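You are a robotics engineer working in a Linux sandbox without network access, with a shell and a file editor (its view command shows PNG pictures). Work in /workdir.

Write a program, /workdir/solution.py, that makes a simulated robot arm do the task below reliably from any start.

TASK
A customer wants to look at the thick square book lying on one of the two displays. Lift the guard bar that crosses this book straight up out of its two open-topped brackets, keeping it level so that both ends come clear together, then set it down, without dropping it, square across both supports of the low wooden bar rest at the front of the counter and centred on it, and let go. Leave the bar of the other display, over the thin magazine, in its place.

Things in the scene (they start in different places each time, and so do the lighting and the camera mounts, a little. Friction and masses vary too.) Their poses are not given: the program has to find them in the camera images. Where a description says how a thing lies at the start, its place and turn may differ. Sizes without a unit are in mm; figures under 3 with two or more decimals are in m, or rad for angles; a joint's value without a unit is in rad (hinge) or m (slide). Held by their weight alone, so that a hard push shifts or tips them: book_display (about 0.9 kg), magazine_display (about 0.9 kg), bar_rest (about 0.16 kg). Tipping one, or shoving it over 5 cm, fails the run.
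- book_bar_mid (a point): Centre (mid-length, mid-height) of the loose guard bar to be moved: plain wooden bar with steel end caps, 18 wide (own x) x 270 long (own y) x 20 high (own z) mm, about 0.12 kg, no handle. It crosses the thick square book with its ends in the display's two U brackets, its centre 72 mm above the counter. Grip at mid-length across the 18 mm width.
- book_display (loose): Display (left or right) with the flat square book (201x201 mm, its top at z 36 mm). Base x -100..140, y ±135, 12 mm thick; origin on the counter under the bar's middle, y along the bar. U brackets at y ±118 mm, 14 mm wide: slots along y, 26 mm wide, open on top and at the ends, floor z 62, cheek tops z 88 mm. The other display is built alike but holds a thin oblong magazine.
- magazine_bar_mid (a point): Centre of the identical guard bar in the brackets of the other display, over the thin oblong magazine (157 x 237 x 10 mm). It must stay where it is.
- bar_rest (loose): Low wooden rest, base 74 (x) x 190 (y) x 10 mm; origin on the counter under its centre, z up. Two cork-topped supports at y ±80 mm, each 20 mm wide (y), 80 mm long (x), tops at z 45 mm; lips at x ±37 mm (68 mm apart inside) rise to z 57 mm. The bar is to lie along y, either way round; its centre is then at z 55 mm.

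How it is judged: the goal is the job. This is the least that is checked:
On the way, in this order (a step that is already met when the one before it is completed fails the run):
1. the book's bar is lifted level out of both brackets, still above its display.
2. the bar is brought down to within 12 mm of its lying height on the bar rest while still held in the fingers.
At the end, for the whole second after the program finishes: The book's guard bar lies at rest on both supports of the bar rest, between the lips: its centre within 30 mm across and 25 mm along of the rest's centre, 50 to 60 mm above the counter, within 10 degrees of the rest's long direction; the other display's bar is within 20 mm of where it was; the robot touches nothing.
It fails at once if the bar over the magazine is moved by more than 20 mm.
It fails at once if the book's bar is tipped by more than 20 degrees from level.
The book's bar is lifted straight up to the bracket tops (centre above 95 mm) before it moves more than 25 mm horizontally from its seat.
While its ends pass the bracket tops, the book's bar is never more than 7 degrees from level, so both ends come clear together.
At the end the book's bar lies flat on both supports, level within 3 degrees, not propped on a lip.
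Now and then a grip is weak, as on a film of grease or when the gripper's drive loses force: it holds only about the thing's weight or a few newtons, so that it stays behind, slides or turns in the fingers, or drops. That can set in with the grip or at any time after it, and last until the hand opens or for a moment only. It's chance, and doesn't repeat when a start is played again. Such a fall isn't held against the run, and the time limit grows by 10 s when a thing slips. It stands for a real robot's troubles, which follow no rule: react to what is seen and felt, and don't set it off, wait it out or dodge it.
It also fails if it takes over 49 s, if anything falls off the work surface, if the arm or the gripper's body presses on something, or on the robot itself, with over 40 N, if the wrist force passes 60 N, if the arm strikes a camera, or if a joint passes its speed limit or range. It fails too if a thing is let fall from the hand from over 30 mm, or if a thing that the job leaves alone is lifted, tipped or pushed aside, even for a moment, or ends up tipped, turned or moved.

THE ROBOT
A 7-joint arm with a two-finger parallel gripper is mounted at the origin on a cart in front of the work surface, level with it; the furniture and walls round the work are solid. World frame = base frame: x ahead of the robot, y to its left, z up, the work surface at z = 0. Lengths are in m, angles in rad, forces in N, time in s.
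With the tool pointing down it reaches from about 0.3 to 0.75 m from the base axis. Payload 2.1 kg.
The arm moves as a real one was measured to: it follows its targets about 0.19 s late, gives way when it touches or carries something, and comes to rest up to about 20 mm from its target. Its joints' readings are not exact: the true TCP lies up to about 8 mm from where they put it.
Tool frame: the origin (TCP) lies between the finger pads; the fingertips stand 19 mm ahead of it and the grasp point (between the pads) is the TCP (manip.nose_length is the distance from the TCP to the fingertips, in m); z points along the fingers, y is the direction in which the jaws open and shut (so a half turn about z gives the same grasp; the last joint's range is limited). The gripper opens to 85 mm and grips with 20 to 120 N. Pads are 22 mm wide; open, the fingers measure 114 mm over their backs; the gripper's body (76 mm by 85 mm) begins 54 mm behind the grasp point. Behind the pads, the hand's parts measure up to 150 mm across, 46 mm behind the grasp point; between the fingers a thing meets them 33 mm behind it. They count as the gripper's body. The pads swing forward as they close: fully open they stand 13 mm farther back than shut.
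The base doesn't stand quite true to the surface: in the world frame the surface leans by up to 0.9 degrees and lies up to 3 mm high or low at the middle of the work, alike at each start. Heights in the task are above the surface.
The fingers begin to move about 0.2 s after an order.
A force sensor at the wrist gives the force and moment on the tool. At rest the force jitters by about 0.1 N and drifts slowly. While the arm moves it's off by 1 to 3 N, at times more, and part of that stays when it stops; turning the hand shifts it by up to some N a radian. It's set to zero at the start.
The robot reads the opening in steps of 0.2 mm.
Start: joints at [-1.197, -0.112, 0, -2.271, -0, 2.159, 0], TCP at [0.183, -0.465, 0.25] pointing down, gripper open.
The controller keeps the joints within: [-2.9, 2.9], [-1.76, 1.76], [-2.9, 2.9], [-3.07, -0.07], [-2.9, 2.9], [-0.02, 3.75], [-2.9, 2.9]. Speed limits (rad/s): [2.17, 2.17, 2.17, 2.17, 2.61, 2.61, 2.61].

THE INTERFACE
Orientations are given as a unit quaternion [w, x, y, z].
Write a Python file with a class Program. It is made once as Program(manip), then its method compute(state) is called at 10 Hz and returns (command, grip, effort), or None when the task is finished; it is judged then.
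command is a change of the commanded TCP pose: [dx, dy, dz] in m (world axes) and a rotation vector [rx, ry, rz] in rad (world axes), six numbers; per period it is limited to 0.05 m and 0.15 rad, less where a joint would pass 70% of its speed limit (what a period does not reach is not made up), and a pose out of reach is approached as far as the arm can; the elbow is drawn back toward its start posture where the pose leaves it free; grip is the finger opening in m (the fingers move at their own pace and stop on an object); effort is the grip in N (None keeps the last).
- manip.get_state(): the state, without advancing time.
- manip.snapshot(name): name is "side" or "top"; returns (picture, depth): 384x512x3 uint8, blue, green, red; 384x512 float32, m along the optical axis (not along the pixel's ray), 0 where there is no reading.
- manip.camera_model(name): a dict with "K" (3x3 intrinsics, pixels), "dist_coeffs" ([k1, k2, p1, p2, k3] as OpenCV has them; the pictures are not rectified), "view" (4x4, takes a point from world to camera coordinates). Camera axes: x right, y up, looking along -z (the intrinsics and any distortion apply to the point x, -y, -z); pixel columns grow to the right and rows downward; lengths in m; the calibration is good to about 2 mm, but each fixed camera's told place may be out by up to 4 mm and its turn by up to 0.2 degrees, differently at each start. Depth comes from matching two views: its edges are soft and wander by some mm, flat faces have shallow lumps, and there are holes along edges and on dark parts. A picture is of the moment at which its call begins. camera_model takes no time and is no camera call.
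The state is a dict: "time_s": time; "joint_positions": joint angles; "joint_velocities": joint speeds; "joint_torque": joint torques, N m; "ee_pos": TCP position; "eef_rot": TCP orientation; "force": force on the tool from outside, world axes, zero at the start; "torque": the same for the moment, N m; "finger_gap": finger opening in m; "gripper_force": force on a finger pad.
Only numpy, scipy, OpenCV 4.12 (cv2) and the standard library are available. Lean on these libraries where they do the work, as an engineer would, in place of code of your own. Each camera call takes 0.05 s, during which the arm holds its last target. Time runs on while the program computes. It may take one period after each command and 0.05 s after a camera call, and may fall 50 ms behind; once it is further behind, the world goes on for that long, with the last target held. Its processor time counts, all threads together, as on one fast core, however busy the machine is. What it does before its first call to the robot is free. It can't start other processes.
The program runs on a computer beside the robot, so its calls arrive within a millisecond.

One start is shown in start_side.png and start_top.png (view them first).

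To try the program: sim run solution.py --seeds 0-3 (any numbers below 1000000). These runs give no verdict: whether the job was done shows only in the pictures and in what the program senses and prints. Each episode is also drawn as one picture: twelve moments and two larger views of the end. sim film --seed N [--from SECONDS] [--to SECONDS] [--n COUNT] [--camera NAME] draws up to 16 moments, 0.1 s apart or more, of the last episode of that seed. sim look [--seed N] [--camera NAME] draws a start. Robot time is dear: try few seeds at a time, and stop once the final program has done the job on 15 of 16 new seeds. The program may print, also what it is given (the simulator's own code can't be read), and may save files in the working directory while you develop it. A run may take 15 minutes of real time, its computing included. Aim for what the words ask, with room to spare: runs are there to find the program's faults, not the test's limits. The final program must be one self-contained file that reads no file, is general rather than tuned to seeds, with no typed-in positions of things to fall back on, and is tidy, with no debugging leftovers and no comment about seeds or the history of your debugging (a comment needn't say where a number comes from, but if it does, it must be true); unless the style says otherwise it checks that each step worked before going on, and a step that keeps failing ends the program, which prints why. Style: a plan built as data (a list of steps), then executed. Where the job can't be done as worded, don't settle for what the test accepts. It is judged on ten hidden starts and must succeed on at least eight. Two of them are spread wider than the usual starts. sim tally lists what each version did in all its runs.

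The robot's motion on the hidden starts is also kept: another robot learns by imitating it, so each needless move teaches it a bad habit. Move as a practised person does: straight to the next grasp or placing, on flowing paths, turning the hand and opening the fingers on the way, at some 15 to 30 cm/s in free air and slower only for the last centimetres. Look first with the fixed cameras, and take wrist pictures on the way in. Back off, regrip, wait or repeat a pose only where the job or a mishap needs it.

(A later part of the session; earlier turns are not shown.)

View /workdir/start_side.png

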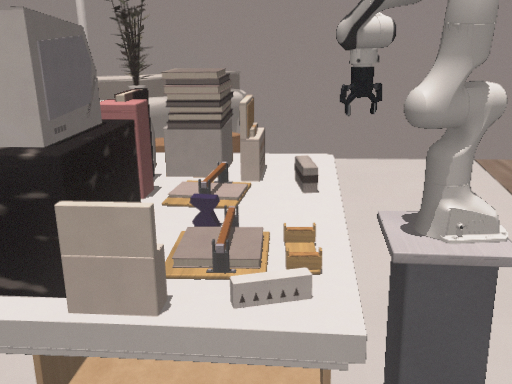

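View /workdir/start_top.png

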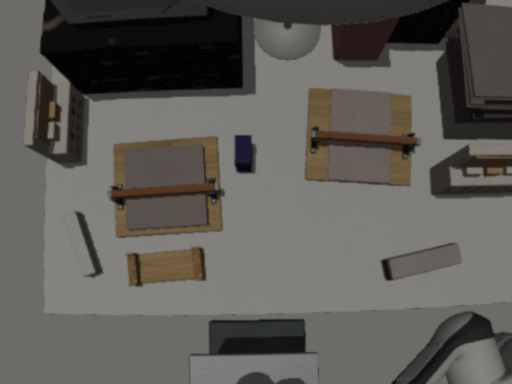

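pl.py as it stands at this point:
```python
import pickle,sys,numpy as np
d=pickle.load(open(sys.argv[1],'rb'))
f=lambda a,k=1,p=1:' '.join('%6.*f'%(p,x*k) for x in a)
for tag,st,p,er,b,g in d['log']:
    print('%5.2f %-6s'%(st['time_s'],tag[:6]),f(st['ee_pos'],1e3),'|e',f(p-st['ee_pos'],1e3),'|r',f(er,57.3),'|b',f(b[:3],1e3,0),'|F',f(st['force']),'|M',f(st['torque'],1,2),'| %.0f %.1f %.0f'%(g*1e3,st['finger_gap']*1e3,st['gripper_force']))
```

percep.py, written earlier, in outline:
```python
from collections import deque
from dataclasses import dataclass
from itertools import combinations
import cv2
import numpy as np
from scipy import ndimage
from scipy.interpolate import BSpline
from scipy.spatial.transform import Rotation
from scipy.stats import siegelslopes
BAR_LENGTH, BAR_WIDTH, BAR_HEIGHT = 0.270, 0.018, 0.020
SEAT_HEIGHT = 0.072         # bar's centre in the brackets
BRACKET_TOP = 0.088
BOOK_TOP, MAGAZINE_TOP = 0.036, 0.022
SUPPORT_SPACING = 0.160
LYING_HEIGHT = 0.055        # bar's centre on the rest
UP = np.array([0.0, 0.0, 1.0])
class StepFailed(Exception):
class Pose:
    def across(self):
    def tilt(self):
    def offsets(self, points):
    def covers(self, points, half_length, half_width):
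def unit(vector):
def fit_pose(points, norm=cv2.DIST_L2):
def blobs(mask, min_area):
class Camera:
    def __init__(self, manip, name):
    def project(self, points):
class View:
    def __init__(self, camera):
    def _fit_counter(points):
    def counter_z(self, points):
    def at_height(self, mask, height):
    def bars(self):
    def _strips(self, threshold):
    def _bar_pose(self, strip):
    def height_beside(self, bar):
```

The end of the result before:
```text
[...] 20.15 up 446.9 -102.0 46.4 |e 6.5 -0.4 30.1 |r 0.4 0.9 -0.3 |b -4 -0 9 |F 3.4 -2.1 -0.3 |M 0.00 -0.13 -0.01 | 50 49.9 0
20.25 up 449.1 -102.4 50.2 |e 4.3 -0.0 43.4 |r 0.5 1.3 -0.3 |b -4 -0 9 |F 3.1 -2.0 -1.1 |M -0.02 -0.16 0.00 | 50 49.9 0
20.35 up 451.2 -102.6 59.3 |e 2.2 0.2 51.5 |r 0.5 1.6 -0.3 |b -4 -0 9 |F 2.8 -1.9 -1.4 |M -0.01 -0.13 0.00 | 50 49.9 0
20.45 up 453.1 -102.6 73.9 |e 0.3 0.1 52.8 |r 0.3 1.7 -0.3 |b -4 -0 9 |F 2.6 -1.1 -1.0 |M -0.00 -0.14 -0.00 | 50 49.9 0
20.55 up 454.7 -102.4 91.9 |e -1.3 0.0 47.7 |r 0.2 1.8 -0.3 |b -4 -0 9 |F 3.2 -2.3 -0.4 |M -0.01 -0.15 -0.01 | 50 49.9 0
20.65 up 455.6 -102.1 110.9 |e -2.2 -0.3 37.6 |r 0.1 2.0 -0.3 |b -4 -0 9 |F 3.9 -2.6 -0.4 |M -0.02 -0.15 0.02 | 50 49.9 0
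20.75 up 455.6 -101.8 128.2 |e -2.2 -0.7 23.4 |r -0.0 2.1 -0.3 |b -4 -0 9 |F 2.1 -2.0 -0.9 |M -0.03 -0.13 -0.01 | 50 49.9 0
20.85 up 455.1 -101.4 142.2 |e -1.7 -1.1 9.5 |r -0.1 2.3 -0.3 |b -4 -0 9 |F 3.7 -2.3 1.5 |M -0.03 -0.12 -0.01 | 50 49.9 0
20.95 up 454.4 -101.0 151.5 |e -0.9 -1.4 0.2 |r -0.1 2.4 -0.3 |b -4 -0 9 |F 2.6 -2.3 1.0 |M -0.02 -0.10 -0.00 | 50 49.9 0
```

View /workdir/pics/film_14_0.png

```bash
cd /workdir; python3 pl.py data/e675.pkl | tr -s ' ' | grep -E "close|lift|touch|open" | tail -n +12 | cut -c1-150
cat > v4.py <<'E'
import pickle,numpy as np,cv2
from percep import *
class M:
    def __init__(s,d): s.d=d
    def camera_model(s,n): return s.d[n+'_m']
rows=[]
for f in('e615','e675'):
  d=pickle.load(open(f'data/{f}.pkl','rb'))
  for ci,cam in((2,'side'),(3,'top')):
    c=Camera(M(d),cam); row=[]
    for k in(1,2,4,5,7):
        st=d['pics'][k][1]; im=d['pics'][k][ci][0]; u=c.project(st['ee_pos']); n=100 if ci==2 else 200
        cr=cv2.resize(cv2.getRectSubPix(im,(n,n),tuple(u)),(400,400),interpolation=cv2.INTER_CUBIC); cr=np.uint8(255*(cr/255)**.7); cv2.circle(cr,(200,200),2,(0,255,0),-1); row.append(cr)
    rows.append(np.hstack(row))
cv2.imwrite('pics/h.png',np.vstack(rows))
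E
python3 v4.py
```

View /workdir/pics/h.png

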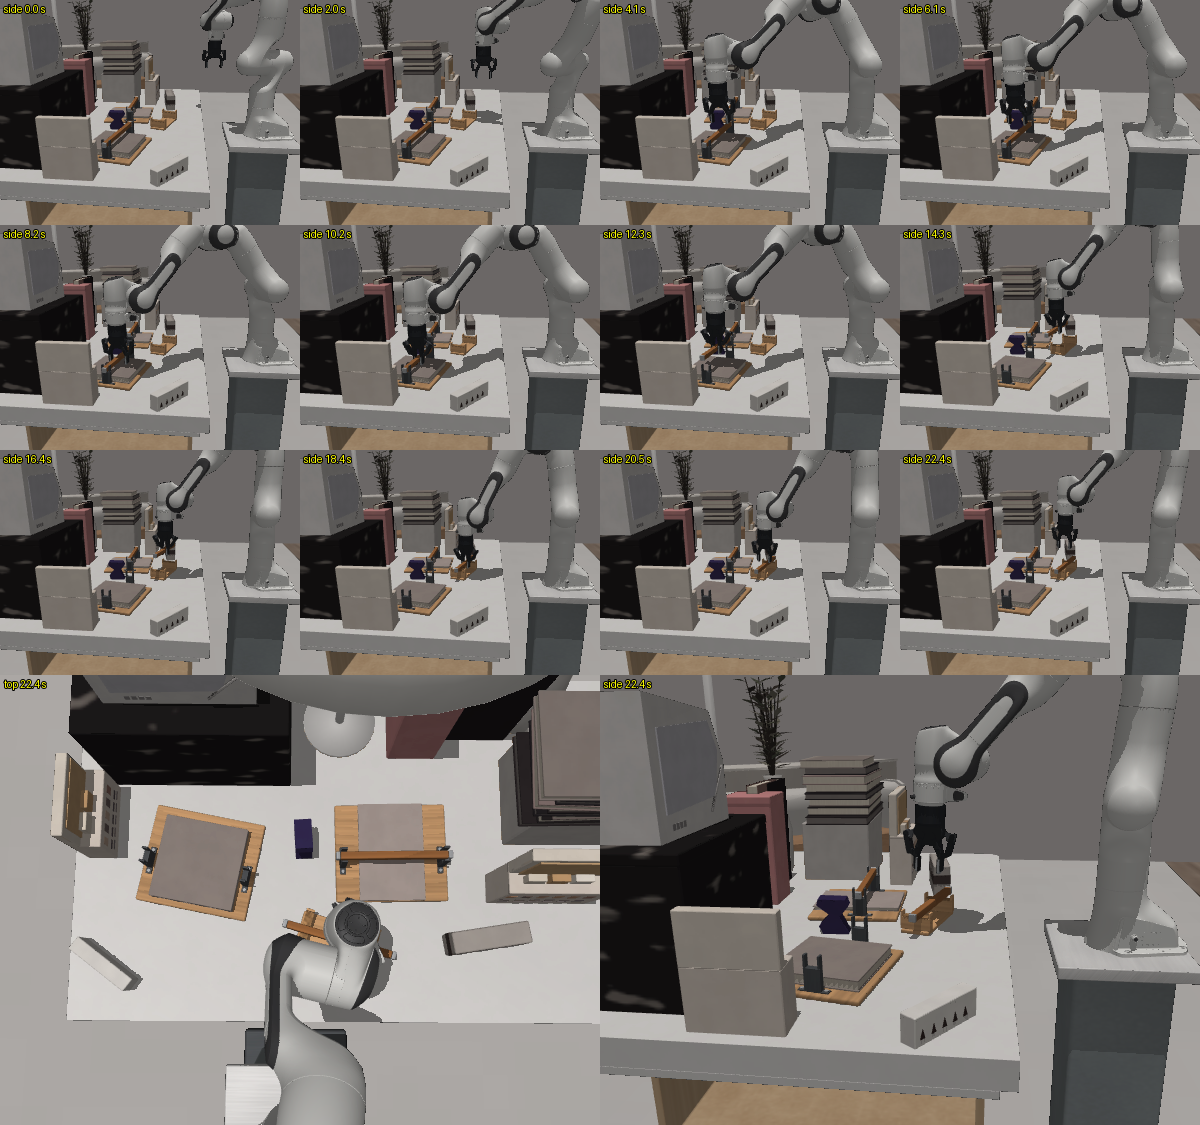

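```text
 9.35 close 678.6 -159.7 71.1 |e -3.5 0.7 2.1 |r -0.0 0.0 -0.1 |b -1 2 5 |F -0.6 -0.4 0.2 |M -0.00 -0.04 -0.01 | 24 33.0 0
 9.45 close 678.6 -159.7 71.1 |e -3.5 0.7 2.1 |r 0.0 0.0 -0.1 |b -1 2 5 |F -0.6 -0.3 0.3 |M 0.02 -0.04 -0.00 | 21 30.0 0
 9.55 close 678.6 -159.7 71.1 |e -3.5 0.7 2.1 |r 0.0 0.0 -0.1 |b -1 2 5 |F -0.5 -0.3 0.2 |M 0.02 -0.04 -0.01 | 18 27.0 0
 9.65 close 678.6 -159.7 71.1 |e -3.5 0.7 2.1 |r 0.0 0.0 -0.1 |b -1 2 5 |F -0.5 -0.4 0.2 |M 0.02 -0.03 -0.01 | 15 24.0 0
 9.75 close 678.6 -159.7 71.0 |e -3.5 0.7 2.1 |r 0.0 0.0 -0.1 |b -1 2 5 |F -0.6 -0.3 0.4 |M 0.02 -0.03 -0.02 | 12 21.0 0
 9.85 close 678.8 -159.7 71.1 |e -3.7 0.7 2.1 |r 0.0 0.1 -0.1 |b -1 2 5 |F -0.7 -0.3 0.4 |M 0.02 -0.03 -0.00 | 9 18.0 1
 9.95 close 678.7 -159.6 71.3 |e -3.6 0.6 1.9 |r 0.0 0.1 -0.1 |b -1 2 5 |F -0.7 -0.3 -1.3 |M 0.03 -0.03 -0.01 | 6 17.4 49
10.05 close 678.6 -159.6 71.2 |e -3.5 0.6 1.9 |r 0.0 0.1 -0.1 |b -1 2 5 |F -0.7 -0.2 0.0 |M 0.03 -0.01 -0.01 | 0 17.4 49
10.15 close 678.6 -159.6 71.2 |e -3.5 0.6 2.0 |r 0.0 0.1 -0.1 |b -1 2 5 |F -0.8 -0.3 0.5 |M 0.04 0.00 0.01 | 0 17.4 49
10.25 close 678.6 -159.6 71.2 |e -3.5 0.6 2.0 |r 0.0 0.1 -0.1 |b -1 2 5 |F -0.8 -0.3 0.5 |M 0.05 -0.00 -0.02 | 0 17.4 49
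10.35 close 678.6 -159.6 71.2 |e -3.5 0.6 2.0 |r 0.0 0.1 -0.1 |b -1 2 5 |F -0.9 -0.4 0.5 |M 0.05 0.01 -0.02 | 0 17.4 49
10.45 close 678.6 -159.6 71.2 |e -3.5 0.6 1.9 |r 0.0 0.1 -0.1 |b -1 2 5 |F -0.8 -0.2 0.5 |M 0.03 -0.00 0.01 | 0 17.4 49
10.55 lift 678.6 -159.6 71.2 |e -3.5 0.6 3.1 |r 0.0 0.1 -0.1 |b -1 2 5 |F -0.7 -0.3 0.4 |M 0.05 0.00 -0.01 | 0 17.4 49
10.75 lift 678.6 -159.6 71.2 |e -3.5 0.6 6.4 |r 0.0 0.1 -0.1 |b -1 2 5 |F -0.6 -0.3 0.3 |M 0.05 -0.03 0.00 | 0 17.4 49
10.85 lift 678.6 -159.6 71.2 |e -3.5 0.6 11.3 |r 0.0 0.1 -0.1 |b -1 2 5 |F -0.5 -0.3 -0.6 |M 0.01 -0.10 -0.02 | 0 17.4 49
10.95 lift 678.7 -159.6 71.4 |e -3.6 0.6 17.4 |r 0.0 0.1 -0.1 |b -1 2 5 |F -0.6 -0.2 -1.5 |M 0.02 -0.02 -0.00 | 0 17.4 49
11.05 lift 679.0 -159.8 72.5 |e -3.9 0.8 23.3 |r 0.0 0.2 -0.1 |b -1 2 5 |F -1.0 -0.3 -1.5 |M 0.03 -0.02 -0.01 | 0 17.4 49
11.15 lift 680.3 -160.2 75.9 |e -5.2 1.2 27.3 |r 0.1 0.4 -0.1 |b -1 2 5 |F -0.4 -0.4 -2.3 |M 0.03 0.02 -0.02 | 0 17.4 49
11.25 lift 682.3 -160.7 81.7 |e -7.2 1.7 28.9 |r 0.2 0.9 -0.1 |b -1 2 5 |F -0.1 -0.0 -1.3 |M 0.04 0.00 -0.01 | 0 17.4 49
11.35 lift 683.8 -161.1 88.8 |e -8.7 2.1 28.8 |r 0.3 1.3 -0.1 |b -1 2 5 |F -0.2 0.7 -1.6 |M 0.04 -0.02 -0.02 | 0 17.4 49
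11.45 lift 684.1 -161.2 96.7 |e -9.0 2.2 27.1 |r 0.4 1.4 -0.1 |b -1 2 5 |F -0.5 -0.8 -2.0 |M 0.04 0.01 -0.01 | 0 17.4 49
11.55 lift 683.9 -161.2 104.6 |e -8.8 2.2 24.1 |r 0.4 1.4 -0.1 |b -1 2 5 |F -0.9 -0.8 -0.7 |M 0.04 0.02 -0.01 | 0 17.4 49
11.65 lift 683.5 -161.1 112.0 |e -8.4 2.1 20.0 |r 0.4 1.4 -0.1 |b -1 2 5 |F -0.9 -1.0 -1.2 |M 0.04 0.02 -0.01 | 0 17.4 49
11.75 lift 683.1 -161.0 118.4 |e -8.0 2.0 14.7 |r 0.4 1.4 -0.1 |b -1 2 5 |F -0.5 -0.7 -1.1 |M 0.06 0.02 -0.01 | 0 17.4 49
11.85 lift 682.7 -160.9 123.4 |e -7.6 1.9 9.8 |r 0.4 1.4 -0.1 |b -1 2 5 |F -1.2 -0.4 -0.4 |M 0.04 0.02 -0.02 | 0 17.4 49
11.95 lift 682.5 -160.9 126.5 |e -7.4 1.9 6.7 |r 0.4 1.4 -0.1 |b -1 2 5 |F -0.3 -0.5 -0.8 |M 0.04 0.02 -0.01 | 0 17.4 49
12.05 lift 682.3 -160.8 127.7 |e -7.2 1.8 5.4 |r 0.4 1.4 -0.1 |b -1 2 5 |F -0.4 -0.4 -1.3 |M 0.04 0.01 -0.01 | 0 17.4 49
12.15 lift 682.2 -160.8 127.7 |e -7.1 1.8 5.4 |r 0.4 1.4 -0.1 |b -1 2 5 |F -0.6 -0.3 -1.6 |M 0.04 0.03 -0.00 | 0 17.4 49
12.25 lift 682.1 -160.8 127.7 |e -7.0 1.8 5.5 |r 0.4 1.4 -0.1 |b -1 2 5 |F -0.5 -0.3 -1.4 |M 0.04 0.02 -0.01 | 0 17.4 49
16.95 touch 488.3 -161.6 89.6 |e 6.8 -1.4 -15.0 |r 0.1 0.4 0.0 |b -5 0 9 |F -0.7 -0.5 -0.7 |M 0.05 -0.02 -0.02 | 0 17.4 49
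17.05 touch 488.1 -161.7 84.8 |e 6.9 -1.3 -12.2 |r 0.1 0.4 0.0 |b -5 0 9 |F -0.6 -0.3 -1.9 |M 0.04 -0.02 -0.00 | 0 17.4 49
17.15 touch 488.1 -161.9 82.2 |e 6.9 -1.1 -11.6 |r 0.1 0.4 0.0 |b -5 0 9 |F -0.5 0.1 -1.7 |M 0.04 -0.01 -0.01 | 0 17.4 49
17.25 touch 488.3 -162.0 80.9 |e 6.8 -1.0 -12.3 |r 0.1 0.4 0.0 |b -5 0 9 |F -0.8 -0.2 -1.6 |M 0.04 -0.01 -0.00 | 0 17.4 49
17.35 touch 488.5 -162.2 79.7 |e 6.6 -0.9 -13.2 |r 0.1 0.5 0.0 |b -5 0 9 |F -0.7 -0.5 -1.8 |M 0.04 -0.01 -0.01 | 0 17.4 49
17.45 touch 488.6 -162.3 78.3 |e 6.4 -0.7 -13.7 |r 0.1 0.5 0.0 |b -5 0 9 |F -0.7 -0.3 -0.9 |M 0.05 -0.02 -0.01 | 0 17.4 49
17.55 touch 488.6 -162.4 76.5 |e 6.4 -0.6 -13.9 |r 0.1 0.5 0.0 |b -5 0 9 |F -0.5 -0.1 -1.8 |M 0.04 -0.02 -0.01 | 0 17.4 49
17.65 touch 488.6 -162.5 74.4 |e 6.4 -0.5 -13.9 |r 0.1 0.5 0.0 |b -5 0 9 |F -1.0 -0.5 -1.4 |M 0.04 -0.01 -0.02 | 0 17.4 49
17.75 touch 488.6 -162.5 72.3 |e 6.5 -0.5 -13.7 |r 0.1 0.5 0.0 |b -5 0 9 |F -0.9 -0.0 -1.0 |M 0.04 -0.02 -0.00 | 0 17.4 49
17.85 touch 488.5 -162.6 70.2 |e 6.5 -0.4 -13.6 |r 0.1 0.5 0.0 |b -5 0 9 |F -0.3 -0.2 -1.2 |M 0.04 -0.02 -0.02 | 0 17.4 49
17.95 touch 488.5 -162.7 68.1 |e 6.6 -0.3 -13.6 |r 0.1 0.5 0.0 |b -5 0 9 |F -0.7 -0.2 -1.6 |M 0.03 -0.02 -0.02 | 0 17.4 49
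18.05 touch 488.4 -162.8 66.1 |e 6.6 -0.2 -13.6 |r 0.1 0.5 0.0 |b -5 0 9 |F -0.5 -0.0 -1.3 |M 0.04 -0.02 -0.01 | 0 17.4 49
18.15 touch 488.4 -162.8 64.2 |e 6.7 -0.2 -13.6 |r 0.2 0.5 0.0 |b -5 0 9 |F -0.5 -0.3 -1.4 |M 0.04 -0.02 -0.01 | 0 17.4 49
18.25 touch 488.3 -162.9 62.2 |e 6.7 -0.1 -13.6 |r 0.2 0.5 0.0 |b -5 0 9 |F -0.5 -0.5 -0.9 |M 0.03 -0.01 -0.00 | 0 17.4 49
18.35 touch 488.2 -163.0 60.2 |e 6.8 -0.0 -13.6 |r 0.2 0.5 0.0 |b -5 0 9 |F -0.5 -0.2 -1.0 |M 0.03 -0.02 -0.01 | 0 17.4 49
18.45 touch 488.2 -163.0 58.2 |e 6.9 0.0 -13.6 |r 0.2 0.5 0.0 |b -5 0 9 |F -1.0 -0.1 -1.1 |M 0.04 -0.01 -0.01 | 0 17.4 49
18.55 touch 488.1 -163.1 56.2 |e 7.0 0.1 -13.6 |r 0.2 0.5 0.0 |b -5 0 9 |F -1.0 -0.3 -0.9 |M 0.04 -0.01 -0.01 | 0 17.4 49
18.65 touch 488.0 -163.1 54.2 |e 7.1 0.1 -13.6 |r 0.2 0.5 0.0 |b -5 0 9 |F -0.7 -0.3 -1.5 |M 0.03 -0.01 0.00 | 0 17.4 49
18.75 touch 488.0 -163.2 53.2 |e 7.0 0.2 -12.6 |r 0.2 0.5 0.0 |b -5 0 9 |F -1.7 -0.2 4.3 |M 0.47 0.39 0.09 | 0 17.4 49
18.85 touch 488.1 -163.2 53.2 |e 6.9 0.2 -12.7 |r 0.1 0.5 -0.0 |b -5 0 9 |F -1.6 0.0 3.4 |M 0.47 0.36 0.05 | 0 17.4 49
18.95 touch 488.1 -163.2 53.2 |e 6.9 0.2 -12.7 |r 0.1 0.5 -0.0 |b -5 0 9 |F -1.6 -0.3 3.2 |M 0.41 0.35 0.06 | 0 17.4 49
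19.05 open 488.2 -163.2 53.3 |e 6.9 0.2 -12.7 |r 0.1 0.5 -0.1 |b -5 0 9 |F -1.6 -0.2 3.1 |M 0.42 0.34 0.05 | 50 17.4 49
19.25 open 488.1 -163.2 53.2 |e 6.9 0.2 -12.7 |r 0.1 0.5 -0.1 |b -5 0 9 |F -1.6 -0.4 3.3 |M 0.40 0.34 0.06 | 50 17.4 49
19.35 open 488.2 -163.2 53.2 |e 6.9 0.2 -12.7 |r 0.1 0.5 -0.1 |b -5 0 9 |F -1.7 -0.3 3.1 |M 0.40 0.34 0.06 | 50 17.4 49
19.45 open 488.7 -163.4 52.7 |e 6.4 0.4 -12.2 |r 0.2 0.7 -0.1 |b -5 0 9 |F -0.6 -0.8 0.4 |M 0.04 -0.02 -0.01 | 50 30.7 0
19.55 open 488.7 -163.4 51.6 |e 6.3 0.4 -11.0 |r 0.2 0.7 -0.1 |b -5 0 9 |F -0.7 -0.5 -0.0 |M 0.04 -0.01 -0.01 | 50 45.5 0
19.65 open 488.6 -163.4 50.7 |e 6.4 0.4 -10.1 |r 0.2 0.7 -0.0 |b -5 0 9 |F -0.9 -0.5 0.1 |M 0.03 -0.02 -0.02 | 50 49.9 0
19.75 open 488.6 -163.4 50.4 |e 6.5 0.4 -9.8 |r 0.2 0.7 -0.0 |b -5 0 9 |F -0.9 -0.6 0.1 |M 0.04 -0.00 -0.01 | 50 49.9 0
```

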